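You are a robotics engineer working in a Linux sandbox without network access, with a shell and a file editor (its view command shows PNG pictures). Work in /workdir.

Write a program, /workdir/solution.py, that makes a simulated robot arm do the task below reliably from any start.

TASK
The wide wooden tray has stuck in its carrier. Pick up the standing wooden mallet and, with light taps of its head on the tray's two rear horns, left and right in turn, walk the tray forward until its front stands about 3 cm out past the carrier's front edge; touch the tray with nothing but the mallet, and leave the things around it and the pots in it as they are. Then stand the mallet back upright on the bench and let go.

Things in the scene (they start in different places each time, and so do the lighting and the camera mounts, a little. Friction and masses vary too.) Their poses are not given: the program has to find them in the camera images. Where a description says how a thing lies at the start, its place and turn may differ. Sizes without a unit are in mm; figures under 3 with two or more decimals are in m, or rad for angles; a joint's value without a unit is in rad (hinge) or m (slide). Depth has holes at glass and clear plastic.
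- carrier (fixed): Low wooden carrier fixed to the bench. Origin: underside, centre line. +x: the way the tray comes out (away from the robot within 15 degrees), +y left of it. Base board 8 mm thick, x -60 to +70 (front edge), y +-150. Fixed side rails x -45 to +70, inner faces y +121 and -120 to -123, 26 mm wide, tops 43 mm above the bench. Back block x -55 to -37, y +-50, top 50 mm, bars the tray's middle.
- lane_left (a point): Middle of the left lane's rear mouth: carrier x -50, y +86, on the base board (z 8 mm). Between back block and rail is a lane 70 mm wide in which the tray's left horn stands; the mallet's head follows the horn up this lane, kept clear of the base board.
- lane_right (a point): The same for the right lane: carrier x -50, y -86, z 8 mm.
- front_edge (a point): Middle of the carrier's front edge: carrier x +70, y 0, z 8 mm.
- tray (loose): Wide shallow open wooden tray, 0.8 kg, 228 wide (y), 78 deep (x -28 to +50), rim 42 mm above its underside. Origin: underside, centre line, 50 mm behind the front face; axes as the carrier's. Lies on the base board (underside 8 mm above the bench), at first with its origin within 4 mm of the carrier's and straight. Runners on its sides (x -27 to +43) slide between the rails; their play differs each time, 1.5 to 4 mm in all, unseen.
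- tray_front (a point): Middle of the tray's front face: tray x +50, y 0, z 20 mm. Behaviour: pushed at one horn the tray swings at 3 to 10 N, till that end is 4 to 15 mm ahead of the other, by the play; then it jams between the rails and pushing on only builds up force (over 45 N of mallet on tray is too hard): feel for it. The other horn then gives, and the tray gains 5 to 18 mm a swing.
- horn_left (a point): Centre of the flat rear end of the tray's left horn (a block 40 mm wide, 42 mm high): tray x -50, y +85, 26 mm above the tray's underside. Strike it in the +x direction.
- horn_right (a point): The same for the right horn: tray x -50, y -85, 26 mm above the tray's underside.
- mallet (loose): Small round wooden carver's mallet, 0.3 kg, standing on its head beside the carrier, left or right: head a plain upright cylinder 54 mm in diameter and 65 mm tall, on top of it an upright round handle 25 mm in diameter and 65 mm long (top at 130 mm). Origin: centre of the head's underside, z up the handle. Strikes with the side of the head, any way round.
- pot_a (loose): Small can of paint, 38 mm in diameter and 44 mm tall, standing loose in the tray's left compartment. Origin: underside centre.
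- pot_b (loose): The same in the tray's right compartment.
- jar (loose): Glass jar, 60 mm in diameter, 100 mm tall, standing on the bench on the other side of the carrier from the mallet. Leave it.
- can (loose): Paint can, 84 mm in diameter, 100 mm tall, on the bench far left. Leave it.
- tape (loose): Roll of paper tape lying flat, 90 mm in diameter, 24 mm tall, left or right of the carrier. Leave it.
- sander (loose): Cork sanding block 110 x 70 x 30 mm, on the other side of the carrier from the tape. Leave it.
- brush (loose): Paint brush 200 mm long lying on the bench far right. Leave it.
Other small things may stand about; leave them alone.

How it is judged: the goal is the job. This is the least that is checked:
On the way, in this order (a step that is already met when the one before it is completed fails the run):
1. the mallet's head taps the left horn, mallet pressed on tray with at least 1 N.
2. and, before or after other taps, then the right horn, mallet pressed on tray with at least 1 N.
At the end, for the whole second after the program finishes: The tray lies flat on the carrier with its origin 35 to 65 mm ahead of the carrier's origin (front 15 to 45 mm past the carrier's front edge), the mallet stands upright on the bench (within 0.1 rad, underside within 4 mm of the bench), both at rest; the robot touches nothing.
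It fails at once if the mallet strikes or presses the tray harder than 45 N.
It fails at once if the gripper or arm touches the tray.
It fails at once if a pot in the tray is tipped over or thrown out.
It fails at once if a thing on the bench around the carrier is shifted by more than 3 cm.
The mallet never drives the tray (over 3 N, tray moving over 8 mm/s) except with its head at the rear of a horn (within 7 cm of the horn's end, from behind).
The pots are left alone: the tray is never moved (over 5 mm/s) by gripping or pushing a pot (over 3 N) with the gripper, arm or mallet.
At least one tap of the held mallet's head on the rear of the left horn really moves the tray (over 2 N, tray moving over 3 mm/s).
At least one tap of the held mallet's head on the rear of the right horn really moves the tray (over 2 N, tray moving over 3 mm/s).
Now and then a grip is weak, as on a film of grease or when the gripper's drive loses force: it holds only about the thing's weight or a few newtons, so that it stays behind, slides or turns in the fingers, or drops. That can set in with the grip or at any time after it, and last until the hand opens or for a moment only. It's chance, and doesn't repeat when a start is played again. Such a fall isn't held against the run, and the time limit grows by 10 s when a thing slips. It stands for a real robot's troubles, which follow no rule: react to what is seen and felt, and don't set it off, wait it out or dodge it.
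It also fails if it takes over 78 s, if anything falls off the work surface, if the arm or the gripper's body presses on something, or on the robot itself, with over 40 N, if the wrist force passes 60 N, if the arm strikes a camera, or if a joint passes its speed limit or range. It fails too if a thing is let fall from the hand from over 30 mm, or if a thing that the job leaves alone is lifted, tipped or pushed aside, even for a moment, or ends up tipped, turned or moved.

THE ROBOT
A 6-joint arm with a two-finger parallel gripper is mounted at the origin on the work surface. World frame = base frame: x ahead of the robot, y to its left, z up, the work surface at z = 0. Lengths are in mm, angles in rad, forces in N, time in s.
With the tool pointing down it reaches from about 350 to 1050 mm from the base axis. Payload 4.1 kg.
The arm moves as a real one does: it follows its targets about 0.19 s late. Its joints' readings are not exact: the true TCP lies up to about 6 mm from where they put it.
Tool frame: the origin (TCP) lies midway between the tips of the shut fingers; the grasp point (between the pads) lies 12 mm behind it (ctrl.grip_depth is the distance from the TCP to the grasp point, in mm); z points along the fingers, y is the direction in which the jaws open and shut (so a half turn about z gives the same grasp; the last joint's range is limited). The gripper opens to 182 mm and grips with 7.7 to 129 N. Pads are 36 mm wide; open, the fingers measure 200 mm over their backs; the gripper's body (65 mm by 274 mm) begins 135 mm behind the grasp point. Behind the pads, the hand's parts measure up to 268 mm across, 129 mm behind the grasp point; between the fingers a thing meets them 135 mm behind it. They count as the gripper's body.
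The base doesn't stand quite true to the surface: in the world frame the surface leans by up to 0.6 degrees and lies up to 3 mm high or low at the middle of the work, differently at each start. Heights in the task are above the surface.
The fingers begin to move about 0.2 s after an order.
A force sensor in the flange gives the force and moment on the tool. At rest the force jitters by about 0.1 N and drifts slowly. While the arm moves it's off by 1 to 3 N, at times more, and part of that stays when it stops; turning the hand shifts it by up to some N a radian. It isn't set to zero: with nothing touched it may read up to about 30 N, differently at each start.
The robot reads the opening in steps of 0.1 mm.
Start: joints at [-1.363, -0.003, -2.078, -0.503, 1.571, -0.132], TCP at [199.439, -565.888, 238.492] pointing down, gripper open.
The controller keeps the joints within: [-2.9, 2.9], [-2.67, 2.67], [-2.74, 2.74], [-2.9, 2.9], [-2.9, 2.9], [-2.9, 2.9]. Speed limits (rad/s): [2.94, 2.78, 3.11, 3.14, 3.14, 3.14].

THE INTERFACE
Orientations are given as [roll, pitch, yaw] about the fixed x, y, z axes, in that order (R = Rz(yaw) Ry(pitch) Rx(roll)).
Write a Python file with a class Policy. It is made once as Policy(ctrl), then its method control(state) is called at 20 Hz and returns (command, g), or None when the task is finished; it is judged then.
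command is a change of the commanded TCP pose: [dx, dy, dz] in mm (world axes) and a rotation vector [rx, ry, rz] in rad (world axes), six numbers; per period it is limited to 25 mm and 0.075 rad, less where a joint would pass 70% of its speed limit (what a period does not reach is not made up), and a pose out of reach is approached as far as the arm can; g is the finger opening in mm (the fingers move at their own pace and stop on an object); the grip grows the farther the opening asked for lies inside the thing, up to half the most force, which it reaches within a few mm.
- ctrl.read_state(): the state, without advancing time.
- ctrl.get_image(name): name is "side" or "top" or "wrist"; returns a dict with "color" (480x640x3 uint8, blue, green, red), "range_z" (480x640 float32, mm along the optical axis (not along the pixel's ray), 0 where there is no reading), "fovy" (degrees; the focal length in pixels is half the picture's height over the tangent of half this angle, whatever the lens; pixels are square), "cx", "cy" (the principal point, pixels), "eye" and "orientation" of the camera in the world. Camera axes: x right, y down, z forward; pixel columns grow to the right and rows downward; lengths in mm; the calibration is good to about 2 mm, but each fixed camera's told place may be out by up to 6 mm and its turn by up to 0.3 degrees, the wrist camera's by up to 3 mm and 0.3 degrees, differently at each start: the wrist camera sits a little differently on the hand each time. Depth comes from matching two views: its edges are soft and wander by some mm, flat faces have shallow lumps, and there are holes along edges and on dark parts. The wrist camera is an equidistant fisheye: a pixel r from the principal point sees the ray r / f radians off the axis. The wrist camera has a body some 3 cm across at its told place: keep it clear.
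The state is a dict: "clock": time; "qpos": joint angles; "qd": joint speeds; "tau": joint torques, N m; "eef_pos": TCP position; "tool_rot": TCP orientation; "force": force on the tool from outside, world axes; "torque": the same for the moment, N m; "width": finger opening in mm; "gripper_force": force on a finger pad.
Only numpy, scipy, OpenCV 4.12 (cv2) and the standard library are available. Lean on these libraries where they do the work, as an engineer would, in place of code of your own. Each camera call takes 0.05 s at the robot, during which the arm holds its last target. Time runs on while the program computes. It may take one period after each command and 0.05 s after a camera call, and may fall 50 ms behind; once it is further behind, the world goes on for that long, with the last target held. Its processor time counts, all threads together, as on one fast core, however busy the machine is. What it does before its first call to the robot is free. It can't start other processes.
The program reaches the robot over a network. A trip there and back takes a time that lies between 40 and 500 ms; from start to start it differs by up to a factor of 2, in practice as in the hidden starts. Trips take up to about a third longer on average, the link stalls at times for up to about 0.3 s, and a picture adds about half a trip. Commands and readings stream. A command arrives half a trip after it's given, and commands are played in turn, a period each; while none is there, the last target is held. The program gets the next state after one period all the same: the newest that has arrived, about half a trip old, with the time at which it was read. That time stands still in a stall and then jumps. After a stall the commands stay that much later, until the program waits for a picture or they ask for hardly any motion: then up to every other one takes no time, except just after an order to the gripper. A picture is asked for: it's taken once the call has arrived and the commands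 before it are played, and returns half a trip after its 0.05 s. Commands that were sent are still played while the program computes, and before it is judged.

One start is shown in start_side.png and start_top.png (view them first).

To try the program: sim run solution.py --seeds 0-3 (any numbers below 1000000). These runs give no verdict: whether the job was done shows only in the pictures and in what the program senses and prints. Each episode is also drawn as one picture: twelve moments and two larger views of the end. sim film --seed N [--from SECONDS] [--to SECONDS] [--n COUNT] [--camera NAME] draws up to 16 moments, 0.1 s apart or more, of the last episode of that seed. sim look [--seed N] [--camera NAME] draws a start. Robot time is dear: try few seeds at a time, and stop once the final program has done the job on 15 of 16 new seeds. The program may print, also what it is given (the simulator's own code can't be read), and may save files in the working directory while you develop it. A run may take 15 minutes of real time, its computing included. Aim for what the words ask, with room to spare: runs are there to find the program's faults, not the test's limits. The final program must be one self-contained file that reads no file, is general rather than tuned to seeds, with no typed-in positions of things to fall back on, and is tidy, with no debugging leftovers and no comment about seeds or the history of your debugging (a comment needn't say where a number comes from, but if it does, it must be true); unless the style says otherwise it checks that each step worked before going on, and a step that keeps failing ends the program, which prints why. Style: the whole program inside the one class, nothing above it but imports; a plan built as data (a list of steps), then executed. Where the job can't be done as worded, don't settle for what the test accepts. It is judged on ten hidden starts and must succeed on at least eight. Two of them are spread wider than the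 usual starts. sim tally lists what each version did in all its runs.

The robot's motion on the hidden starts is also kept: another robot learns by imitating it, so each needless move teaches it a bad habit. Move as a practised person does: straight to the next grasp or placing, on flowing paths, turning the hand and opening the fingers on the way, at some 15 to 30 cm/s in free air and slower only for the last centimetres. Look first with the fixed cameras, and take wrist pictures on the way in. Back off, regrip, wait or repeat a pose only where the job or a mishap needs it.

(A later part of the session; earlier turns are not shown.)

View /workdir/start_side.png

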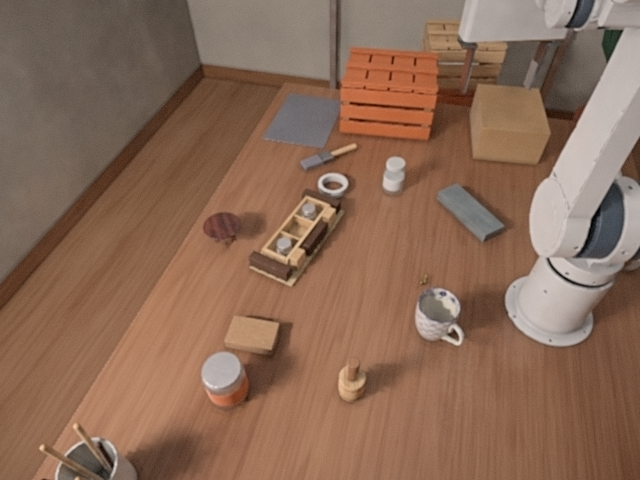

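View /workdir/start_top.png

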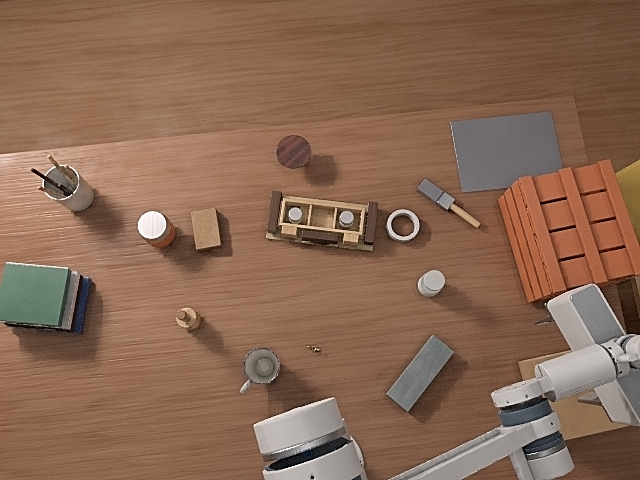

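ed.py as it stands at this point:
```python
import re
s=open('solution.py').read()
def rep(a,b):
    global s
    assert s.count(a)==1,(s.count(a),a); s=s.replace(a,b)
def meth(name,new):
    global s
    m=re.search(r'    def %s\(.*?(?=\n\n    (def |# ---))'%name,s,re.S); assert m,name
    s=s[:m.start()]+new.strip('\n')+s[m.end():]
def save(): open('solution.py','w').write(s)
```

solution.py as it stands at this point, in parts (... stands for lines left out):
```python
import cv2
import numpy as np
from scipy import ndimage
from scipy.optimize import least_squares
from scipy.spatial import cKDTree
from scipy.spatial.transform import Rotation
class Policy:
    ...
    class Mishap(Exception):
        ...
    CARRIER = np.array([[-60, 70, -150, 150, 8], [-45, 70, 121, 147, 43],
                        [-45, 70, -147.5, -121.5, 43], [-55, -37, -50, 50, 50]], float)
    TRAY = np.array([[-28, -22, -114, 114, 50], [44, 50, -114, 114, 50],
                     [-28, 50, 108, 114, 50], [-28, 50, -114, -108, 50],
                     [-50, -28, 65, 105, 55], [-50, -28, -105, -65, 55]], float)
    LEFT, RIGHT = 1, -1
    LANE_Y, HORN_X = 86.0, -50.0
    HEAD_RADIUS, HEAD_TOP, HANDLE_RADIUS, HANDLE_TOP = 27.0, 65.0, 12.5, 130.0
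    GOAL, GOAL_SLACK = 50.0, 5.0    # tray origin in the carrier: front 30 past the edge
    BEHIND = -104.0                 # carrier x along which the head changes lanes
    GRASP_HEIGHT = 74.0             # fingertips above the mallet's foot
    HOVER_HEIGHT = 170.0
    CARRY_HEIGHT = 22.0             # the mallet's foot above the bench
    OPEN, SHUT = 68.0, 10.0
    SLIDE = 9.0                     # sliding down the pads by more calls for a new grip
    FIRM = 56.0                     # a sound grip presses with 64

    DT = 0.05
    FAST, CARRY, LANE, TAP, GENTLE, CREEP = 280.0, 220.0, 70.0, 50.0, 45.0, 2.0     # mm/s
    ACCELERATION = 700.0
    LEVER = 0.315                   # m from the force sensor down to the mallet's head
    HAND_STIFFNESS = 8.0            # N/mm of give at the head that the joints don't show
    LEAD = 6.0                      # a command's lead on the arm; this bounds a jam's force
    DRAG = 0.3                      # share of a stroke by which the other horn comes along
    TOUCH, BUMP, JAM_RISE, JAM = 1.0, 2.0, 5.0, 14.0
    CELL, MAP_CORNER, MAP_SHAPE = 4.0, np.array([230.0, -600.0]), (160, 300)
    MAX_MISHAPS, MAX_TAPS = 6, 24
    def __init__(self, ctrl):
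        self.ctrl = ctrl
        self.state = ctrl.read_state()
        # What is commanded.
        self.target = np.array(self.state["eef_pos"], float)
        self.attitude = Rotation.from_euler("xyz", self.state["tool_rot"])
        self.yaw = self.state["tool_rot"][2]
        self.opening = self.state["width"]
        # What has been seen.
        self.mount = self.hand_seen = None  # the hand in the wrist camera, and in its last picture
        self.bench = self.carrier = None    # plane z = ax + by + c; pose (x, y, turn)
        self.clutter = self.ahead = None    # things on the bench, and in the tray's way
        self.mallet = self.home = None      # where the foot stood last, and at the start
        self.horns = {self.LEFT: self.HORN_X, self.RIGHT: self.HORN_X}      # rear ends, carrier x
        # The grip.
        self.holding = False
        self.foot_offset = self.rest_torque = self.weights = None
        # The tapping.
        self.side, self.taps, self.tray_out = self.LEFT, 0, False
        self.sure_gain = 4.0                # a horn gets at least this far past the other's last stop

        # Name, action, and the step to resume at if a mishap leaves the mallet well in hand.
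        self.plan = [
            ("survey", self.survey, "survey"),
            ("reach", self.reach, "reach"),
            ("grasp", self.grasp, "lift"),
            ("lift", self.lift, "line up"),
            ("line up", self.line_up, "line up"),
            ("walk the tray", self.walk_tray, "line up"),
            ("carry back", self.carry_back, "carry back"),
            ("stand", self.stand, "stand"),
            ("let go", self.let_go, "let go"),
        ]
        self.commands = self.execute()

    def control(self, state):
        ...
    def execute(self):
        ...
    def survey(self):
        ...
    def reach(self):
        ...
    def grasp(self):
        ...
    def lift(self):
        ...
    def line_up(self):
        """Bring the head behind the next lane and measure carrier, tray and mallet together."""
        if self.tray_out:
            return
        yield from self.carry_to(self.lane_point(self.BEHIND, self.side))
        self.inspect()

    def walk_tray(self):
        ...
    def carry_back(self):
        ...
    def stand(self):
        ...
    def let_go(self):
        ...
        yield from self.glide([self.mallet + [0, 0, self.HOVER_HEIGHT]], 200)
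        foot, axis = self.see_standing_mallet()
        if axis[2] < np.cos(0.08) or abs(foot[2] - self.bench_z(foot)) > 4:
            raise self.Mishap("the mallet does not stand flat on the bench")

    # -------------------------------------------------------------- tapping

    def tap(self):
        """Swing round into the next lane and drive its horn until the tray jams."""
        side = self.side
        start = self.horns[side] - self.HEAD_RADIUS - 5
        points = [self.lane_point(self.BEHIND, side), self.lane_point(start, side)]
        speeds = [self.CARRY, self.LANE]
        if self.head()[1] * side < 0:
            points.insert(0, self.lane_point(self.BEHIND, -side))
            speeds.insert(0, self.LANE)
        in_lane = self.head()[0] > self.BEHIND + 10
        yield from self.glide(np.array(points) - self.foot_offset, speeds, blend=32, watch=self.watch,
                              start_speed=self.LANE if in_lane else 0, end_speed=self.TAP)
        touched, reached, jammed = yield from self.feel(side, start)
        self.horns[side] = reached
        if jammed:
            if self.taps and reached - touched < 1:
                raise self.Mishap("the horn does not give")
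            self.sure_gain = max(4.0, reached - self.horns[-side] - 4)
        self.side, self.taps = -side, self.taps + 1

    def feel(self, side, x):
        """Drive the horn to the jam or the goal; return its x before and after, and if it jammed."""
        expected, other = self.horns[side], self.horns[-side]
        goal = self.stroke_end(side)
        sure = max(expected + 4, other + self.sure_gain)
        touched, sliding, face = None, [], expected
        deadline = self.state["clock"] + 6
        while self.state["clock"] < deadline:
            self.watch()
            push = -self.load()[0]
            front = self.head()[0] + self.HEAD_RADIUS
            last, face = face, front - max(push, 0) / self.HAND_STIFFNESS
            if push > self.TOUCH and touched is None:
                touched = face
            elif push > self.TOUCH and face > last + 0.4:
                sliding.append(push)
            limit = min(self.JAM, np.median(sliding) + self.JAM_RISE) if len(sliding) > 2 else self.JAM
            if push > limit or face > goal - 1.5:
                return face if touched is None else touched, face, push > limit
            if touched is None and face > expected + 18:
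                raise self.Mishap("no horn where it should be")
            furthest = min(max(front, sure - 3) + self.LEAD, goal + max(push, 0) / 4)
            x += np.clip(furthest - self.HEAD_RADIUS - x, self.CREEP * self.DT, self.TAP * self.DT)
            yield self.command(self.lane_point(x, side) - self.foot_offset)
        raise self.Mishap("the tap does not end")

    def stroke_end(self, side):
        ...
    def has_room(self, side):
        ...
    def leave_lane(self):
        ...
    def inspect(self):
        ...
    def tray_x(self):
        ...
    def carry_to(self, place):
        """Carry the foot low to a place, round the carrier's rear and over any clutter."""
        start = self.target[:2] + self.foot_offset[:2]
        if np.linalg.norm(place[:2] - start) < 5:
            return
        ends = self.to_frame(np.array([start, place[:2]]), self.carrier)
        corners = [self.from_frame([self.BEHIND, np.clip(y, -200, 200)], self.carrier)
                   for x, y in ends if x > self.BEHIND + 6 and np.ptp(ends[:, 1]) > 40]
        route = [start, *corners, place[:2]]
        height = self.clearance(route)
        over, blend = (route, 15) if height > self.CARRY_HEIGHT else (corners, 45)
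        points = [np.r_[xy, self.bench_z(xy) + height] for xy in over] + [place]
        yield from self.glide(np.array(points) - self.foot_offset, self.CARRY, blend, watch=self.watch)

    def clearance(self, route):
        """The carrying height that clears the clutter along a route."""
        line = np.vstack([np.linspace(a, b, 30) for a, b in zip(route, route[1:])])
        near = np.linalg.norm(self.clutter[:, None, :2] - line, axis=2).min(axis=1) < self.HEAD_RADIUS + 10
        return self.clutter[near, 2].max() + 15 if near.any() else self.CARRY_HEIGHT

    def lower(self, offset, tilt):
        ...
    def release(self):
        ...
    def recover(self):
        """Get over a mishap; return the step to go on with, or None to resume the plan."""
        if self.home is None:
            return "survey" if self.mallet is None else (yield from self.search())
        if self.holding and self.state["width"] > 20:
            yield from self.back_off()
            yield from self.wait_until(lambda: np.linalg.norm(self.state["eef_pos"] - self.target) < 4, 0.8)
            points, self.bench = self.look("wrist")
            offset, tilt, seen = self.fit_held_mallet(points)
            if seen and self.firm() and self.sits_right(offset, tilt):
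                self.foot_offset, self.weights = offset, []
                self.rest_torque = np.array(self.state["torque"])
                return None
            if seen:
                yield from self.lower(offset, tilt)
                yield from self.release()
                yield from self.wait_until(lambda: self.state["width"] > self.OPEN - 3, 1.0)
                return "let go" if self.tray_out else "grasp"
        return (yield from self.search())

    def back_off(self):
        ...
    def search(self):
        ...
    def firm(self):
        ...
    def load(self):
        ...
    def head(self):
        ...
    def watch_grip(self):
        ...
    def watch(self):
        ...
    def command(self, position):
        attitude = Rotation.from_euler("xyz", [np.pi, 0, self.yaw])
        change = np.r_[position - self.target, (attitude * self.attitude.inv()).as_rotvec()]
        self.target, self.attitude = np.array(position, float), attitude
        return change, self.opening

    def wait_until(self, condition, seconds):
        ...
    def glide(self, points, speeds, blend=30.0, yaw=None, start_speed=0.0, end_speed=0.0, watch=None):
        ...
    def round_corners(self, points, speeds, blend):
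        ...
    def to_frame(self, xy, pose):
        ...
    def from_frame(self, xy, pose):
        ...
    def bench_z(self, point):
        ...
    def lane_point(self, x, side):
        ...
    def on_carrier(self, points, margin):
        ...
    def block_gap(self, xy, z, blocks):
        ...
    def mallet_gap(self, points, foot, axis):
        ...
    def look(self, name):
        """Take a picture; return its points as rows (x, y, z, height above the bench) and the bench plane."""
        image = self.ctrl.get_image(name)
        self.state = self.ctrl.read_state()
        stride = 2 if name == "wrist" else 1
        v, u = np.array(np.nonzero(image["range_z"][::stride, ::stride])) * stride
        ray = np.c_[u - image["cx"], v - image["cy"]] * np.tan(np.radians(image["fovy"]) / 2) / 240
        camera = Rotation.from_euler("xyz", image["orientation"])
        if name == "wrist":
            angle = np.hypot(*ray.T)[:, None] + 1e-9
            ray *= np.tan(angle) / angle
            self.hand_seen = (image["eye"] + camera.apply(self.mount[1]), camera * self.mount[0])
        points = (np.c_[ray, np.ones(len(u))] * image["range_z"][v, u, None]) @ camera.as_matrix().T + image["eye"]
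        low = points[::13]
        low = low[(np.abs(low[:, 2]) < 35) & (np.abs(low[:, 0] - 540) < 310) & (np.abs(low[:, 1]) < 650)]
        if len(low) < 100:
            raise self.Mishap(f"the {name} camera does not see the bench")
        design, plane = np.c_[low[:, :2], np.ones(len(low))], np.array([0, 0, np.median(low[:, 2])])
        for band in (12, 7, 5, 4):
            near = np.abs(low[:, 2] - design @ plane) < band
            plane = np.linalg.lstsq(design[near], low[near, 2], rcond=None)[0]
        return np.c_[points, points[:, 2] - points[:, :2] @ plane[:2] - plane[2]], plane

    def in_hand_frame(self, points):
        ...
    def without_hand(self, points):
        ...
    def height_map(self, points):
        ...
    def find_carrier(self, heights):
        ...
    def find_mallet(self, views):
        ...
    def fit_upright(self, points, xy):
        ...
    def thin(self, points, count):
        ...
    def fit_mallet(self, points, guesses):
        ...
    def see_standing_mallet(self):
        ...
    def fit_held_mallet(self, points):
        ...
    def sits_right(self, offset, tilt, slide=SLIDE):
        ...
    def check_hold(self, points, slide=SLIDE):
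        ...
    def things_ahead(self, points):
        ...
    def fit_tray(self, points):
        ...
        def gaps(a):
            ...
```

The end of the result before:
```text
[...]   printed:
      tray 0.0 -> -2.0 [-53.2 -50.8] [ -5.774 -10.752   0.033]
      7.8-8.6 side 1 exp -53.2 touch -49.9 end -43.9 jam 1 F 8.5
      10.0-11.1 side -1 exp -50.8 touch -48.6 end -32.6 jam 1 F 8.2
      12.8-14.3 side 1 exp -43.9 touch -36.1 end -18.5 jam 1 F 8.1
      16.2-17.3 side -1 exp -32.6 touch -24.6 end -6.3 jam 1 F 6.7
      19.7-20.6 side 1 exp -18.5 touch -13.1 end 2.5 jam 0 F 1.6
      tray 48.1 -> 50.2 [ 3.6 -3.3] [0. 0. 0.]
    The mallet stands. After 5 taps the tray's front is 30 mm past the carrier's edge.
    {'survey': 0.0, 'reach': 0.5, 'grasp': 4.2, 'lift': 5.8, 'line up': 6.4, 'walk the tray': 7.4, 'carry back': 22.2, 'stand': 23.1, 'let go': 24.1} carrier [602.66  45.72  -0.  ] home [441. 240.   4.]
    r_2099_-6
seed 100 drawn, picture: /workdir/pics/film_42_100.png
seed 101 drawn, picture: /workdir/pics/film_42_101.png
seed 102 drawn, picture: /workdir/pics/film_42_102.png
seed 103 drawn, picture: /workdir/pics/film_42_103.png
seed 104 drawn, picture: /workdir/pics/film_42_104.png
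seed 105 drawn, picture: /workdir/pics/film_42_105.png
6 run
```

```bash
cd /workdir; python3 - <<'E'
import cv2,glob,numpy as np
I=[cv2.imread(f) for f in sorted(glob.glob('pics/diff_*'))]
cv2.imwrite('pics/h.png',np.vstack([np.hstack(I[k:k+2]) for k in(0,2,4)]))
E
python3 an.py r_2066_-370
```

View /workdir/pics/h.png

View /workdir/pics/plot.png

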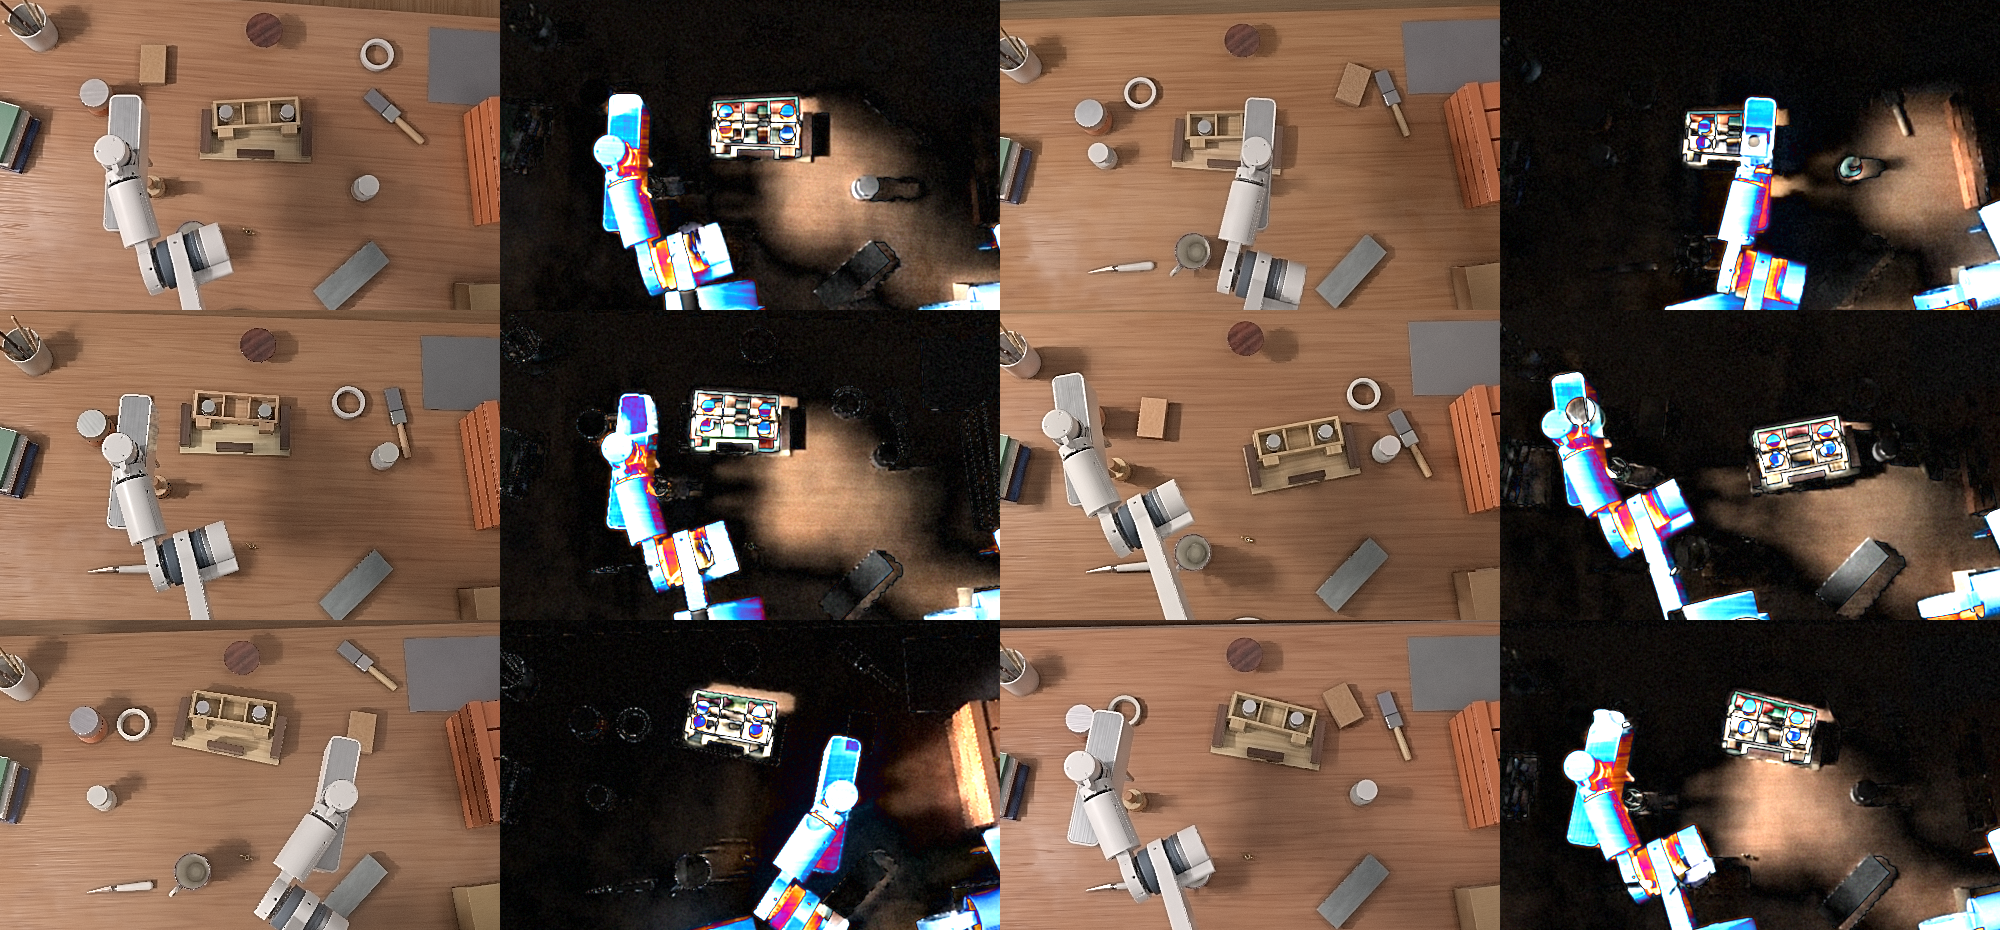

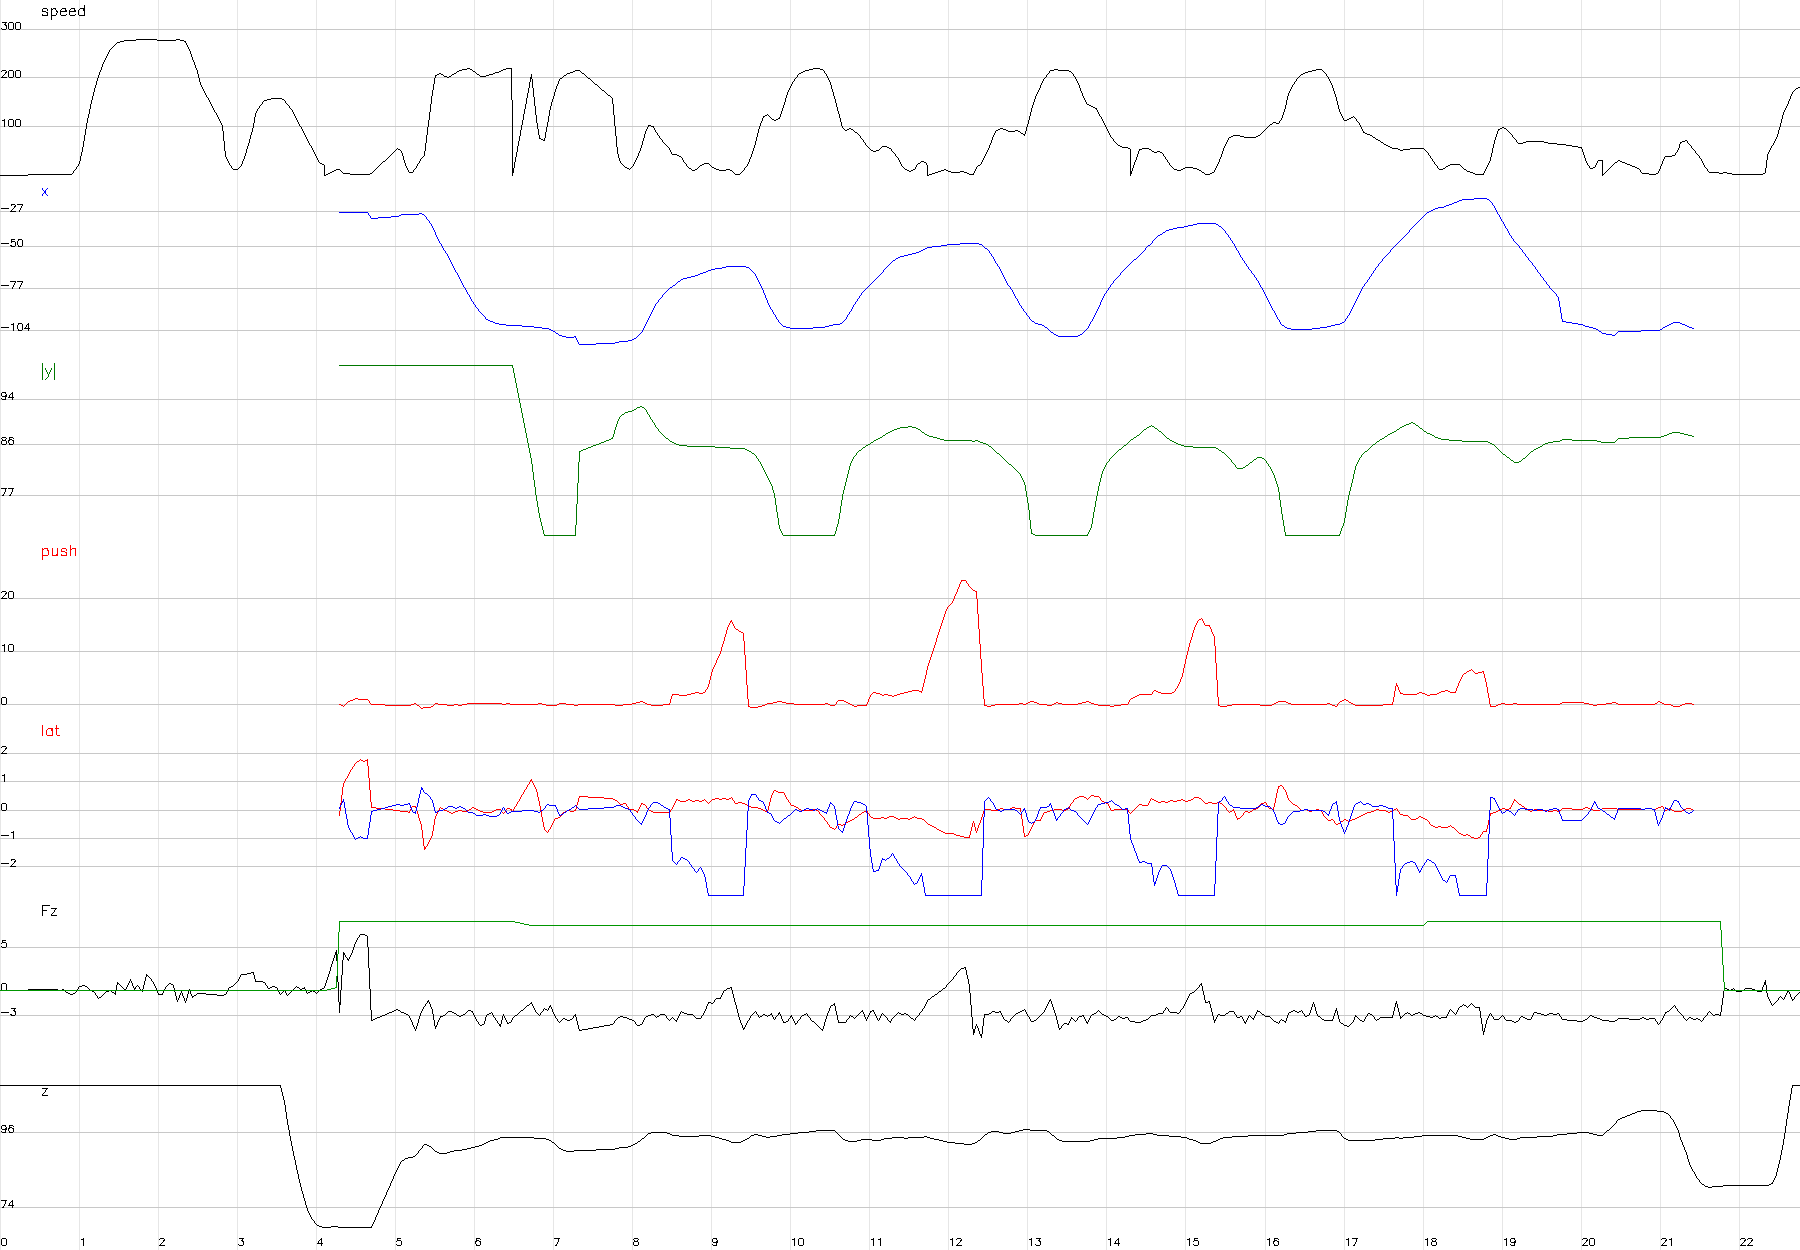

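```bash
cd /workdir; cat > e7.py <<'E'
from ed import *
rep("FIRM = 56.0 ","FIRM = 62.0 ")
rep("a sound grip presses with 64\n","a sound grip presses with 64.5\n")
rep("            if push > self.TOUCH and touched is None:\n                touched = face\n","            if touched is None:\n                touched = face if push > self.TOUCH and face > expected - 8 else None\n")
rep('''        self.state = self.ctrl.read_state()
        stride''','''        self.state, self.paused = self.ctrl.read_state(), True
        stride''')
rep("        self.target, self.attitude = np.array(position, float), attitude\n","        self.target, self.attitude, self.paused = np.array(position, float), attitude, False\n")
rep('''        self.opening = self.state["width"]
''','''        self.opening = self.state["width"]
        self.paused = True                  # nothing has been commanded since the last picture
''')
rep("            yield from self.back_off()\n","            if not self.paused:\n                yield from self.back_off()\n")
save()
E
python3 e7.py; cat > fake.py <<'E'
Logged=Policy
class Policy(Logged):
    def survey(s):
        yield from Logged.survey(s)
        y=s.to_frame(s.mallet[:2],s.carrier)[1]
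        s.clutter=np.r_[s.clutter,[np.r_[s.from_frame([-104,np.sign(y)*190],s.carrier),35]]]
    def things_ahead(s,p): return np.array([[94.,-112.]])
E
python3 dev.py fake.py; sim run run.py --seeds 103 | grep -v "held\|stand \["; python3 an.py r_2106_-191
```

View /workdir/pics/plot.png

```text
seed 103: ran (30.95 s, 0.16 s of it while the program computed)
  peaks (forces smoothed over 0.04 s; joint_speed as a share of its limit): {'wrist_N': 21.37, 'joint_speed': 0.23}
  printed:
      RAISED 50.0
      tray 0.0 -> 1.3 [-47.9 -49.5] [-1.180e+01  5.795e+00 -3.000e-03]
      10.6-11.5 side 1 exp -47.9 touch -47.6 end -38.1 jam 1 F 8.4
      13.0-14.1 side -1 exp -49.5 touch -44.6 end -25.9 jam 1 F 12.4
      15.9-17.0 side 1 exp -38.1 touch -33.7 end -14.8 jam 1 F 10.3
      19.1-20.0 side -1 exp -25.9 touch -22.4 end -14.4 jam 0 F 2.4
      22.2-23.1 side 1 exp -14.8 touch -12.4 end -3.2 jam 1 F 11.0
      tray 41.2 -> 41.6 [ -3.4 -13.4] [0. 0. 0.]
      RAISED 50.0
    The mallet stands. After 5 taps the tray's front is 22 mm past the carrier's edge (a thing ahead bars the rest).
    {'survey': 0.0, 'reach': 0.4, 'grasp': 4.5, 'lift': 6.5, 'line up': 7.2, 'walk the tray': 10.2, 'carry back': 24.5, 'stand': 27.3, 'let go': 28.2} carrier [ 5.0080e+02 -1.5594e+02  1.7000e-01] home [486. 336.  -3.]
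    r_2106_-191
seed 103 drawn, picture: /workdir/pics/film_43_103.png
1 run
```

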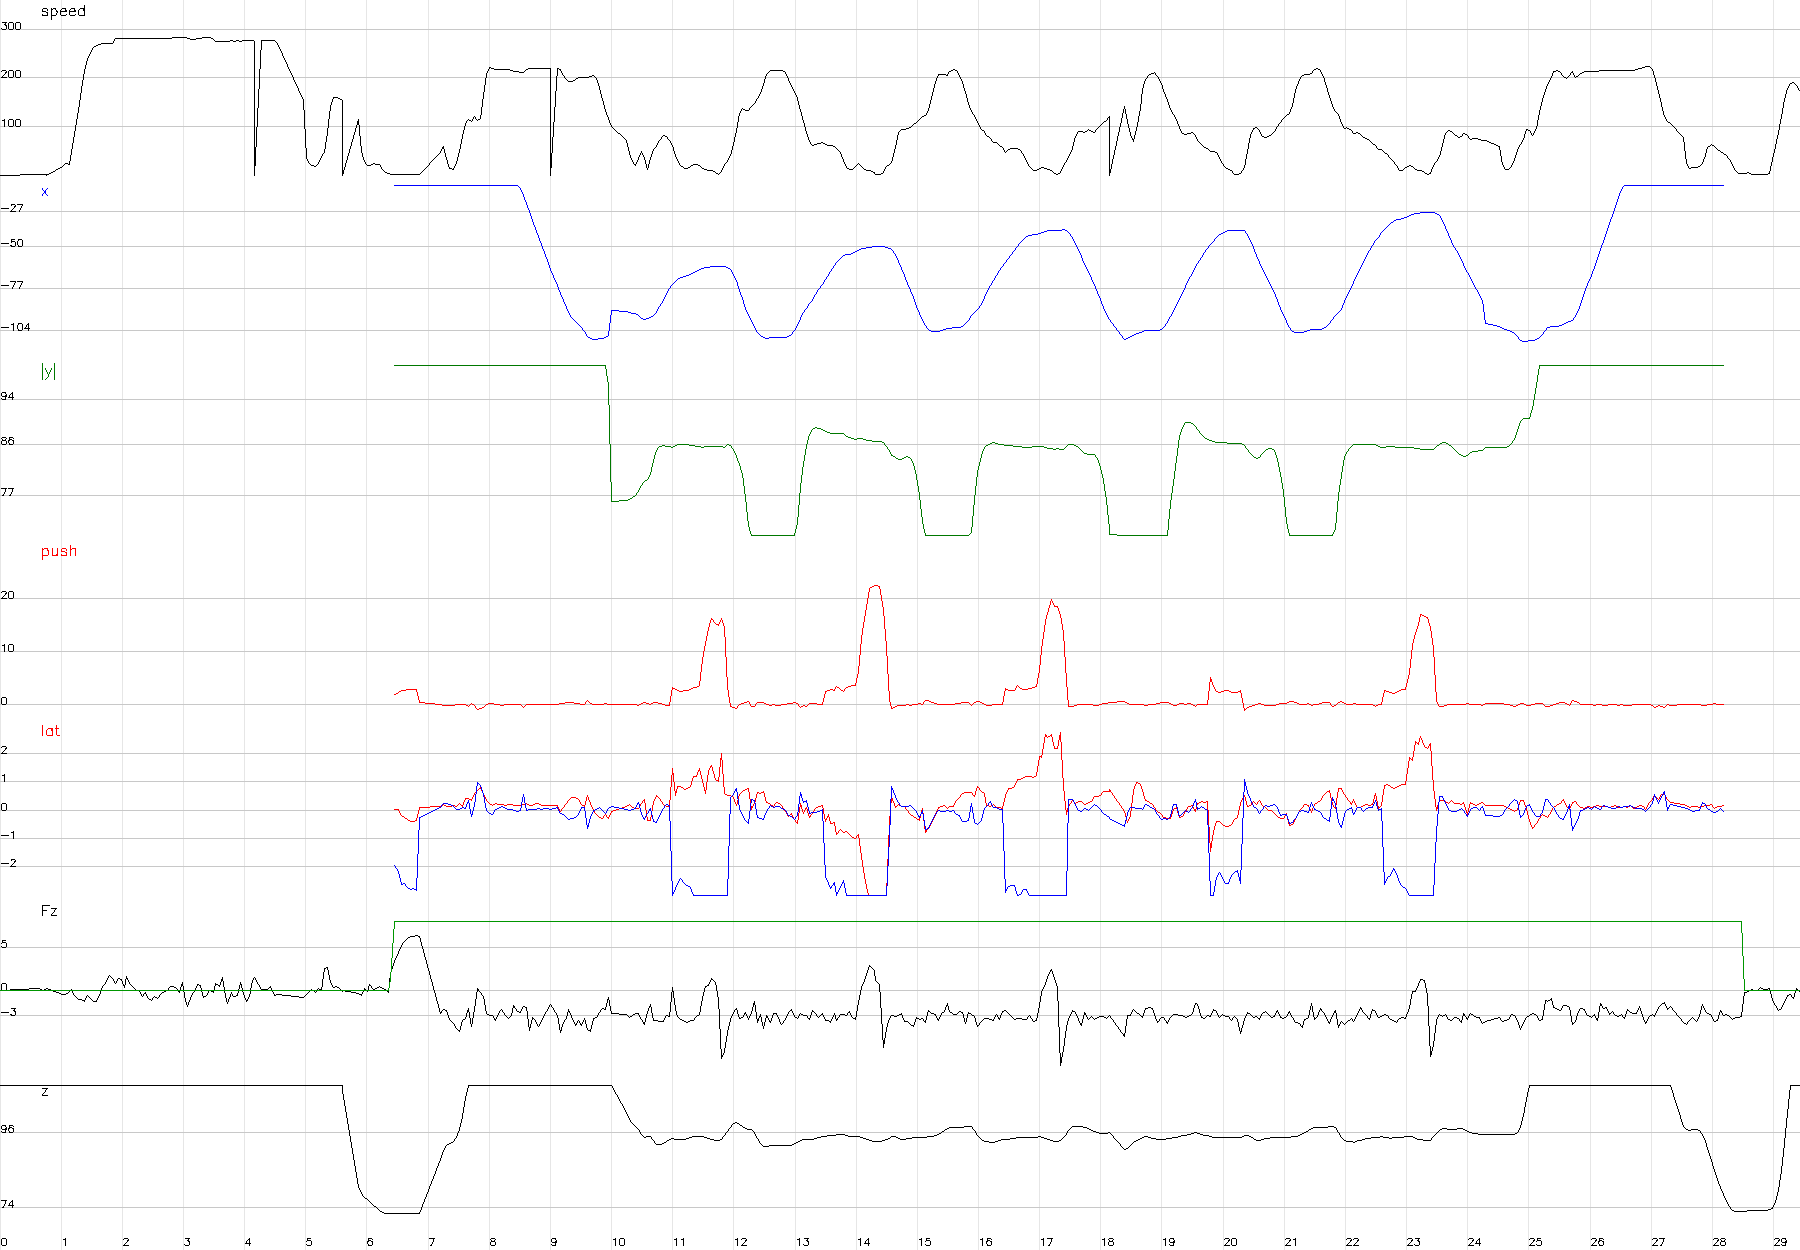

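```bash
cd /workdir; cat > e8.py <<'E'
from ed import *
rep("        yield from self.carry_to(self.lane_point(self.BEHIND, self.side))\n","        yield from self.carry_to(self.lane_point(self.safe_x(), self.side))\n")
rep("self.from_frame([self.BEHIND, np.clip(y, -200, 200)], self.carrier)","self.from_frame([self.safe_x(), np.clip(y, -200, 200)], self.carrier)")
rep("if x > self.BEHIND + 6 and","if x > self.safe_x() + 6 and")
rep('''    def clearance(''','''    def safe_x(self):
        """The carrier x at which to pass behind it; further back until the wrist camera has seen it."""
        return self.BEHIND - (9 if self.ahead is None else 0)

    def clearance(''')
meth('tap','''
    def tap(self):
        """Swing round into the next lane and drive its horn until the tray jams."""
        side = self.side
        start = self.horns[side] - self.HEAD_RADIUS - 5
        x, y = self.to_frame(self.target[:2] + self.foot_offset[:2], self.carrier)
        if y * side < 0:
            stops = [(self.BEHIND, -side), (self.BEHIND, side), (start, side)]
            speeds, start_speed = [self.LANE, self.CARRY, self.LANE], self.LANE
        else:
            stops = [(x + (start - x) / 4, side), (start, side)]
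            speeds, start_speed = self.LANE, 0
        points = [self.lane_point(*stop) - self.foot_offset for stop in stops]
        yield from self.glide(points, speeds, blend=32, watch=self.watch,
                              start_speed=start_speed, end_speed=self.TAP)
        touched, reached, jammed = yield from self.feel(side, start)
        self.horns[side] = reached
        if jammed:
            if self.taps and reached - touched < 1:
                raise self.Mishap("the horn does not give")
            self.sure_gain = max(4.0, reached - self.horns[-side] - 4)
        self.side, self.taps = -side, self.taps + 1
''')
save()
E
python3 e8.py; sed -n 160,445p solution.py; sim run solution.py --seeds 200-203
```

```text

    def lift(self):
        rise = self.mallet[2] + self.CARRY_HEIGHT + self.GRASP_HEIGHT - self.target[2]
        yield from self.glide([self.target + [0, 0, rise]], 100, watch=self.watch_grip)
        self.check_hold(self.look("wrist")[0], slide=5)

    def line_up(self):
        """Bring the head behind the next lane and measure carrier, tray and mallet together."""
        if self.tray_out:
            return
        yield from self.carry_to(self.lane_point(self.safe_x(), self.side))
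        self.inspect()

    def walk_tray(self):
        while not self.tray_out:
            if self.taps >= self.MAX_TAPS:
                raise self.Mishap("the tray does not come out")
            yield from self.tap()
            if self.tray_x() > self.GOAL - self.GOAL_SLACK or not self.has_room(self.side):
                yield from self.leave_lane()
                self.inspect()

    def carry_back(self):
        yield from self.carry_to(self.home + [0, 0, self.CARRY_HEIGHT])

    def stand(self):
        """See how the mallet hangs now and lower it until it meets the bench."""
        points, self.bench = self.look("wrist")
        offset, tilt, seen = self.fit_held_mallet(points)
        if not seen:
            raise self.Mishap("the mallet is not in the hand")
        yield from self.lower(offset, tilt)

    def let_go(self):
        yield from self.release()
        yield from self.glide([self.mallet + [0, 0, self.HOVER_HEIGHT]], 200)
        foot, axis = self.see_standing_mallet()
        if axis[2] < np.cos(0.08) or abs(foot[2] - self.bench_z(foot)) > 4:
            raise self.Mishap("the mallet does not stand flat on the bench")

    # -------------------------------------------------------------- tapping

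    def tap(self):
        """Swing round into the next lane and drive its horn until the tray jams."""
        side = self.side
        start = self.horns[side] - self.HEAD_RADIUS - 5
        x, y = self.to_frame(self.target[:2] + self.foot_offset[:2], self.carrier)
        if y * side < 0:
            stops = [(self.BEHIND, -side), (self.BEHIND, side), (start, side)]
            speeds, start_speed = [self.LANE, self.CARRY, self.LANE], self.LANE
        else:
            stops = [(x + (start - x) / 4, side), (start, side)]
            speeds, start_speed = self.LANE, 0
        points = [self.lane_point(*stop) - self.foot_offset for stop in stops]
        yield from self.glide(points, speeds, blend=32, watch=self.watch,
                              start_speed=start_speed, end_speed=self.TAP)
        touched, reached, jammed = yield from self.feel(side, start)
        self.horns[side] = reached
        if jammed:
            if self.taps and reached - touched < 1:
                raise self.Mishap("the horn does not give")
            self.sure_gain = max(4.0, reached - self.horns[-side] - 4)
        self.side, self.taps = -side, self.taps + 1

    def feel(self, side, x):
        """Drive the horn to the jam or the goal; return its x before and after, and if it jammed."""
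        expected, other = self.horns[side], self.horns[-side]
        goal = self.stroke_end(side)
        sure = max(expected + 4, other + self.sure_gain)
        touched, sliding, face = None, [], expected
        deadline = self.state["clock"] + 6
        while self.state["clock"] < deadline:
            self.watch()
            push = -self.load()[0]
            front = self.head()[0] + self.HEAD_RADIUS
            last, face = face, front - max(push, 0) / self.HAND_STIFFNESS
            if touched is None:
                touched = face if push > self.TOUCH and face > expected - 8 else None
            elif push > self.TOUCH and face > last + 0.4:
                sliding.append(push)
            limit = min(self.JAM, np.median(sliding) + self.JAM_RISE) if len(sliding) > 2 else self.JAM
            if push > limit or face > goal - 1.5:
                return face if touched is None else touched, face, push > limit
            if touched is None and face > expected + 18:
                raise self.Mishap("no horn where it should be")
            furthest = min(max(front, sure - 3) + self.LEAD, goal + max(push, 0) / 4)
            x += np.clip(furthest - self.HEAD_RADIUS - x, self.CREEP * self.DT, self.TAP * self.DT)
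            yield self.command(self.lane_point(x, side) - self.foot_offset)
        raise self.Mishap("the tap does not end")

    def stroke_end(self, side):
        """How far a horn may go: until the tray is out, or its front nears a thing ahead."""
        own, other = self.horns[side], self.horns[-side]
        stroke = max(2 * (self.GOAL - self.tray_x()) - 3, 8)
        x, y = self.ahead.T
        share = 0.5 + side * y / (2 * self.LANE_Y)
        front = 100 + share * own + (1 - share) * other
        # On the struck side, room is kept for what the other horn's next tap drags along.
        room = x - front - np.where(share > 0.5, 7, 3)
        return own + np.min(room / (share + np.maximum(1 - share, 0) * self.DRAG), initial=stroke)

    def has_room(self, side):
        return self.stroke_end(side) > self.horns[side] + 4

    def leave_lane(self):
        out = self.lane_point(self.BEHIND, -self.side) - self.foot_offset
        yield from self.glide([out], self.LANE, start_speed=self.LANE, watch=self.watch)

    def inspect(self):
        """Measure the tray and the hold on the mallet, and choose the next horn."""
        points, self.bench = self.look("wrist")
        self.fit_tray(points)
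        if not self.taps:
            self.ahead = self.things_ahead(points)
        elif self.horns[self.side] > self.horns[-self.side] + 2:
            self.side = -self.side
        self.tray_out = self.tray_x() > self.GOAL - self.GOAL_SLACK or not self.has_room(self.side)
        self.check_hold(points)

    def tray_x(self):
        return (self.horns[self.LEFT] + self.horns[self.RIGHT]) / 2 - self.HORN_X

    # -------------------------------------------------- handling the mallet

    def carry_to(self, place):
        """Carry the foot low to a place, round the carrier's rear and over any clutter."""
        start = self.target[:2] + self.foot_offset[:2]
        if np.linalg.norm(place[:2] - start) < 5:
            return
        ends = self.to_frame(np.array([start, place[:2]]), self.carrier)
        corners = [self.from_frame([self.safe_x(), np.clip(y, -200, 200)], self.carrier)
                   for x, y in ends if x > self.safe_x() + 6 and np.ptp(ends[:, 1]) > 40]
        route = [start, *corners, place[:2]]
        height = self.clearance(route)
        over, blend = (route, 15) if height > self.CARRY_HEIGHT else (corners, 45)
        points = [np.r_[xy, self.bench_z(xy) + height] for xy in over] + [place]
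        yield from self.glide(np.array(points) - self.foot_offset, self.CARRY, blend, watch=self.watch)

    def safe_x(self):
        """The carrier x at which to pass behind it; further back until the wrist camera has seen it."""
        return self.BEHIND - (9 if self.ahead is None else 0)

    def clearance(self, route):
        """The carrying height that clears the clutter along a route."""
        line = np.vstack([np.linspace(a, b, 30) for a, b in zip(route, route[1:])])
        near = np.linalg.norm(self.clutter[:, None, :2] - line, axis=2).min(axis=1) < self.HEAD_RADIUS + 10
        return self.clutter[near, 2].max() + 15 if near.any() else self.CARRY_HEIGHT

    def lower(self, offset, tilt):
        """Lower the held mallet onto the bench, easing off if it meets something early."""
        self.mallet = self.target + offset
        drop = self.mallet[2] - self.bench_z(self.mallet) - self.HEAD_RADIUS * np.sin(tilt) + 1
        self.mallet[2] = self.bench_z(self.mallet)
        free = self.state["force"][2]
        pressing = lambda: self.state["force"][2] > free + 10
        for command in self.glide([self.target - [0, 0, max(drop, 0)]], self.GENTLE):
            yield command
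            if pressing():
                break
        yield from self.wait_until(lambda: pressing() or self.state["eef_pos"][2] < self.target[2] + 4, 1.0)
        if pressing():
            yield self.command(np.r_[self.target[:2], self.state["eef_pos"][2]])

    def release(self):
        self.opening, self.holding = self.OPEN, False
        yield from self.wait_until(lambda: self.state["width"] > 40, 2.0)
        if self.state["width"] <= 40:
            raise self.Mishap("the fingers do not open")

    def recover(self):
        """Get over a mishap; return the step to go on with, or None to resume the plan."""
        if self.home is None:
            return "survey" if self.mallet is None else (yield from self.search())
        if self.holding and self.state["width"] > 20:
            if not self.paused:
                yield from self.back_off()
            yield from self.wait_until(lambda: np.linalg.norm(self.state["eef_pos"] - self.target) < 4, 0.8)
            points, self.bench = self.look("wrist")
            offset, tilt, seen = self.fit_held_mallet(points)
            if seen and self.firm() and self.sits_right(offset, tilt):
                self.foot_offset, self.weights = offset, []
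                self.rest_torque = np.array(self.state["torque"])
                return None
            if seen:
                yield from self.lower(offset, tilt)
                yield from self.release()
                yield from self.wait_until(lambda: self.state["width"] > self.OPEN - 3, 1.0)
                return "let go" if self.tray_out else "grasp"
        return (yield from self.search())

    def back_off(self):
        """Take the load off: go back to where the hand was felt, and up and out if at the carrier."""
        x, y = self.head()
        points = [np.r_[self.state["eef_pos"][:2], self.target[2]]]
        if abs(y) < 150:
            out = self.from_frame([min(x, self.BEHIND), y], self.carrier) - self.foot_offset[:2]
            points = [np.r_[xy, self.target[2] + 8] for xy in ((3 * points[0][:2] + out) / 4, out)]
        yield from self.glide(points, 120, start_speed=120)

    def search(self):
        """Let go, rise clear and find the mallet anew."""
        yield from self.release()
        yield from self.glide([np.r_[self.target[:2], self.bench_z(self.target) + 220]], 200)
        points, self.bench = self.look("wrist")
        try:
            self.mallet = self.find_mallet([self.without_hand(points)])
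        except self.Mishap:
            self.mallet = self.find_mallet([self.look("side")[0]])
        return "reach"

    # -------------------------------------------------------------- feeling

    def firm(self):
        return abs(self.state["width"] - 2 * self.HANDLE_RADIUS) < 3 and self.state["gripper_force"] > self.FIRM

    def load(self):
        """Level force on the head in carrier axes, from the moment, which is the steadier reading."""
        mx, my, _ = (self.state["torque"] - self.rest_torque) / self.LEVER
        return self.to_frame(np.array([-my, mx]), np.r_[0, 0, self.carrier[2]])

    def head(self):
        """The head's centre in the carrier's frame."""
        return self.to_frame(self.state["eef_pos"][:2] + self.foot_offset[:2], self.carrier)

    def watch_grip(self):
        if not self.firm():
            raise self.Mishap("the grip gave way")

    def watch(self):
        """The grip must stay firm and bear the mallet, and the head may meet nothing but a horn."""
        self.watch_grip()
        (x, y), load = self.head(), self.load()
        horn = self.horns[self.LEFT if y > 0 else self.RIGHT]
        at_horn = abs(abs(y) - self.LANE_Y) < 15 and x + self.HEAD_RADIUS > horn - 8
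        if abs(load[1]) > 8 or (not at_horn and np.linalg.norm(load) > self.BUMP):
            raise self.Mishap("the head caught on something")
        # Friction on a horn bears some of the weight; a foot that has slid down bears more.
        self.weights = self.weights[-60:] + [0.4 * max(-load[0], 0) - self.state["force"][2]]
        if len(self.weights) > 10:
            loss = np.median(self.weights) - np.array(self.weights[-4:])
            if loss[-1] > 3.8 or np.median(loss) > 2.3:
                raise self.Mishap("the mallet's foot has come down on something")

    # --------------------------------------------------------------- moving

    def command(self, position):
        attitude = Rotation.from_euler("xyz", [np.pi, 0, self.yaw])
        change = np.r_[position - self.target, (attitude * self.attitude.inv()).as_rotvec()]
        self.target, self.attitude, self.paused = np.array(position, float), attitude, False
        return change, self.opening

    def wait_until(self, condition, seconds):
        for _ in range(round(seconds / self.DT)):
            if condition():
                return
            yield self.command(self.target)

    def glide(self, points, speeds, blend=30.0, yaw=None, start_speed=0.0, end_speed=0.0, watch=None):
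        """Move the TCP past the points on one rounded path, each leg under its speed limit."""
        path, limit = self.round_corners([self.target, *points], np.broadcast_to(speeds, len(points)), blend)
        if len(path) < 3:
            yield self.command(points[-1])
            return
        legs = np.diff(path, axis=0)
        steps = np.linalg.norm(legs, axis=1)
        bend = np.linalg.norm(np.diff(legs / steps[:, None], axis=0), axis=1) / steps[1:]
        limit[1:-1] = np.minimum(limit[1:-1], np.sqrt(self.ACCELERATION / (bend + 1e-9)))
        limit[0], limit[-1] = start_speed, end_speed
        gain = 2 * self.ACCELERATION * np.r_[0, np.cumsum(steps)]
        rising = np.minimum.accumulate(limit ** 2 - gain) + gain
        falling = np.minimum.accumulate((limit ** 2 + gain)[::-1])[::-1] - gain
        speed = np.sqrt(np.maximum(np.minimum(rising, falling), 0))
        times = np.r_[0, np.cumsum(2 * steps / (speed[1:] + speed[:-1]))]
        first_yaw, turn = self.yaw, 0.0 if yaw is None else yaw - self.yaw
        for share in np.linspace(0, 1, int(np.ceil(times[-1] / self.DT)) + 1)[1:]:
            if watch:
                watch()
            self.yaw = first_yaw + turn * share ** 2 * (3 - 2 * share)
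            yield self.command(np.array([np.interp(share * times[-1], times, c) for c in path.T]))

    def round_corners(self, points, speeds, blend):
        """Sample a polyline with its corners cut by parabolas; return samples and speed limits."""
        knots = [np.r_[points[0], speeds[0]]]
        for point, speed in zip(points[1:], speeds):
            if np.linalg.norm(point - knots[-1][:3]) > 1:
                knots.append(np.r_[point, speed])
seed 200: ran (34.68 s, 0.16 s of it while the program computed)
  peaks (forces smoothed over 0.04 s; joint_speed as a share of its limit): {'wrist_N': 14.58, 'joint_speed': 0.25}
  printed:
    The mallet stands. After 7 taps the tray's front is 29 mm past the carrier's edge.
seed 201: ran (26.61 s, 0.22 s of it while the program computed)
  peaks (forces smoothed over 0.04 s; joint_speed as a share of its limit): {'wrist_N': 21.88, 'joint_speed': 0.25}
  printed:
    The mallet stands. After 4 taps the tray's front is 26 mm past the carrier's edge.
seed 202: ran (30.57 s, 0.25 s of it while the program computed)
  peaks (forces smoothed over 0.04 s; joint_speed as a share of its limit): {'wrist_N': 9.93, 'joint_speed': 0.21}
  printed:
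    The mallet stands. After 6 taps the tray's front is 27 mm past the carrier's edge.
seed 203: ran (30.74 s, 0.12 s of it while the program computed)
  peaks (forces smoothed over 0.04 s; joint_speed as a share of its limit): {'wrist_N': 11.81, 'joint_speed': 0.27}
  printed:
    The mallet stands. After 5 taps the tray's front is 29 mm past the carrier's edge.
seed 200 drawn, picture: /workdir/pics/film_47_200.png
seed 201 drawn, picture: /workdir/pics/film_47_201.png
seed 202 drawn, picture: /workdir/pics/film_47_202.png
seed 203 drawn, picture: /workdir/pics/film_47_203.png
4 run
```

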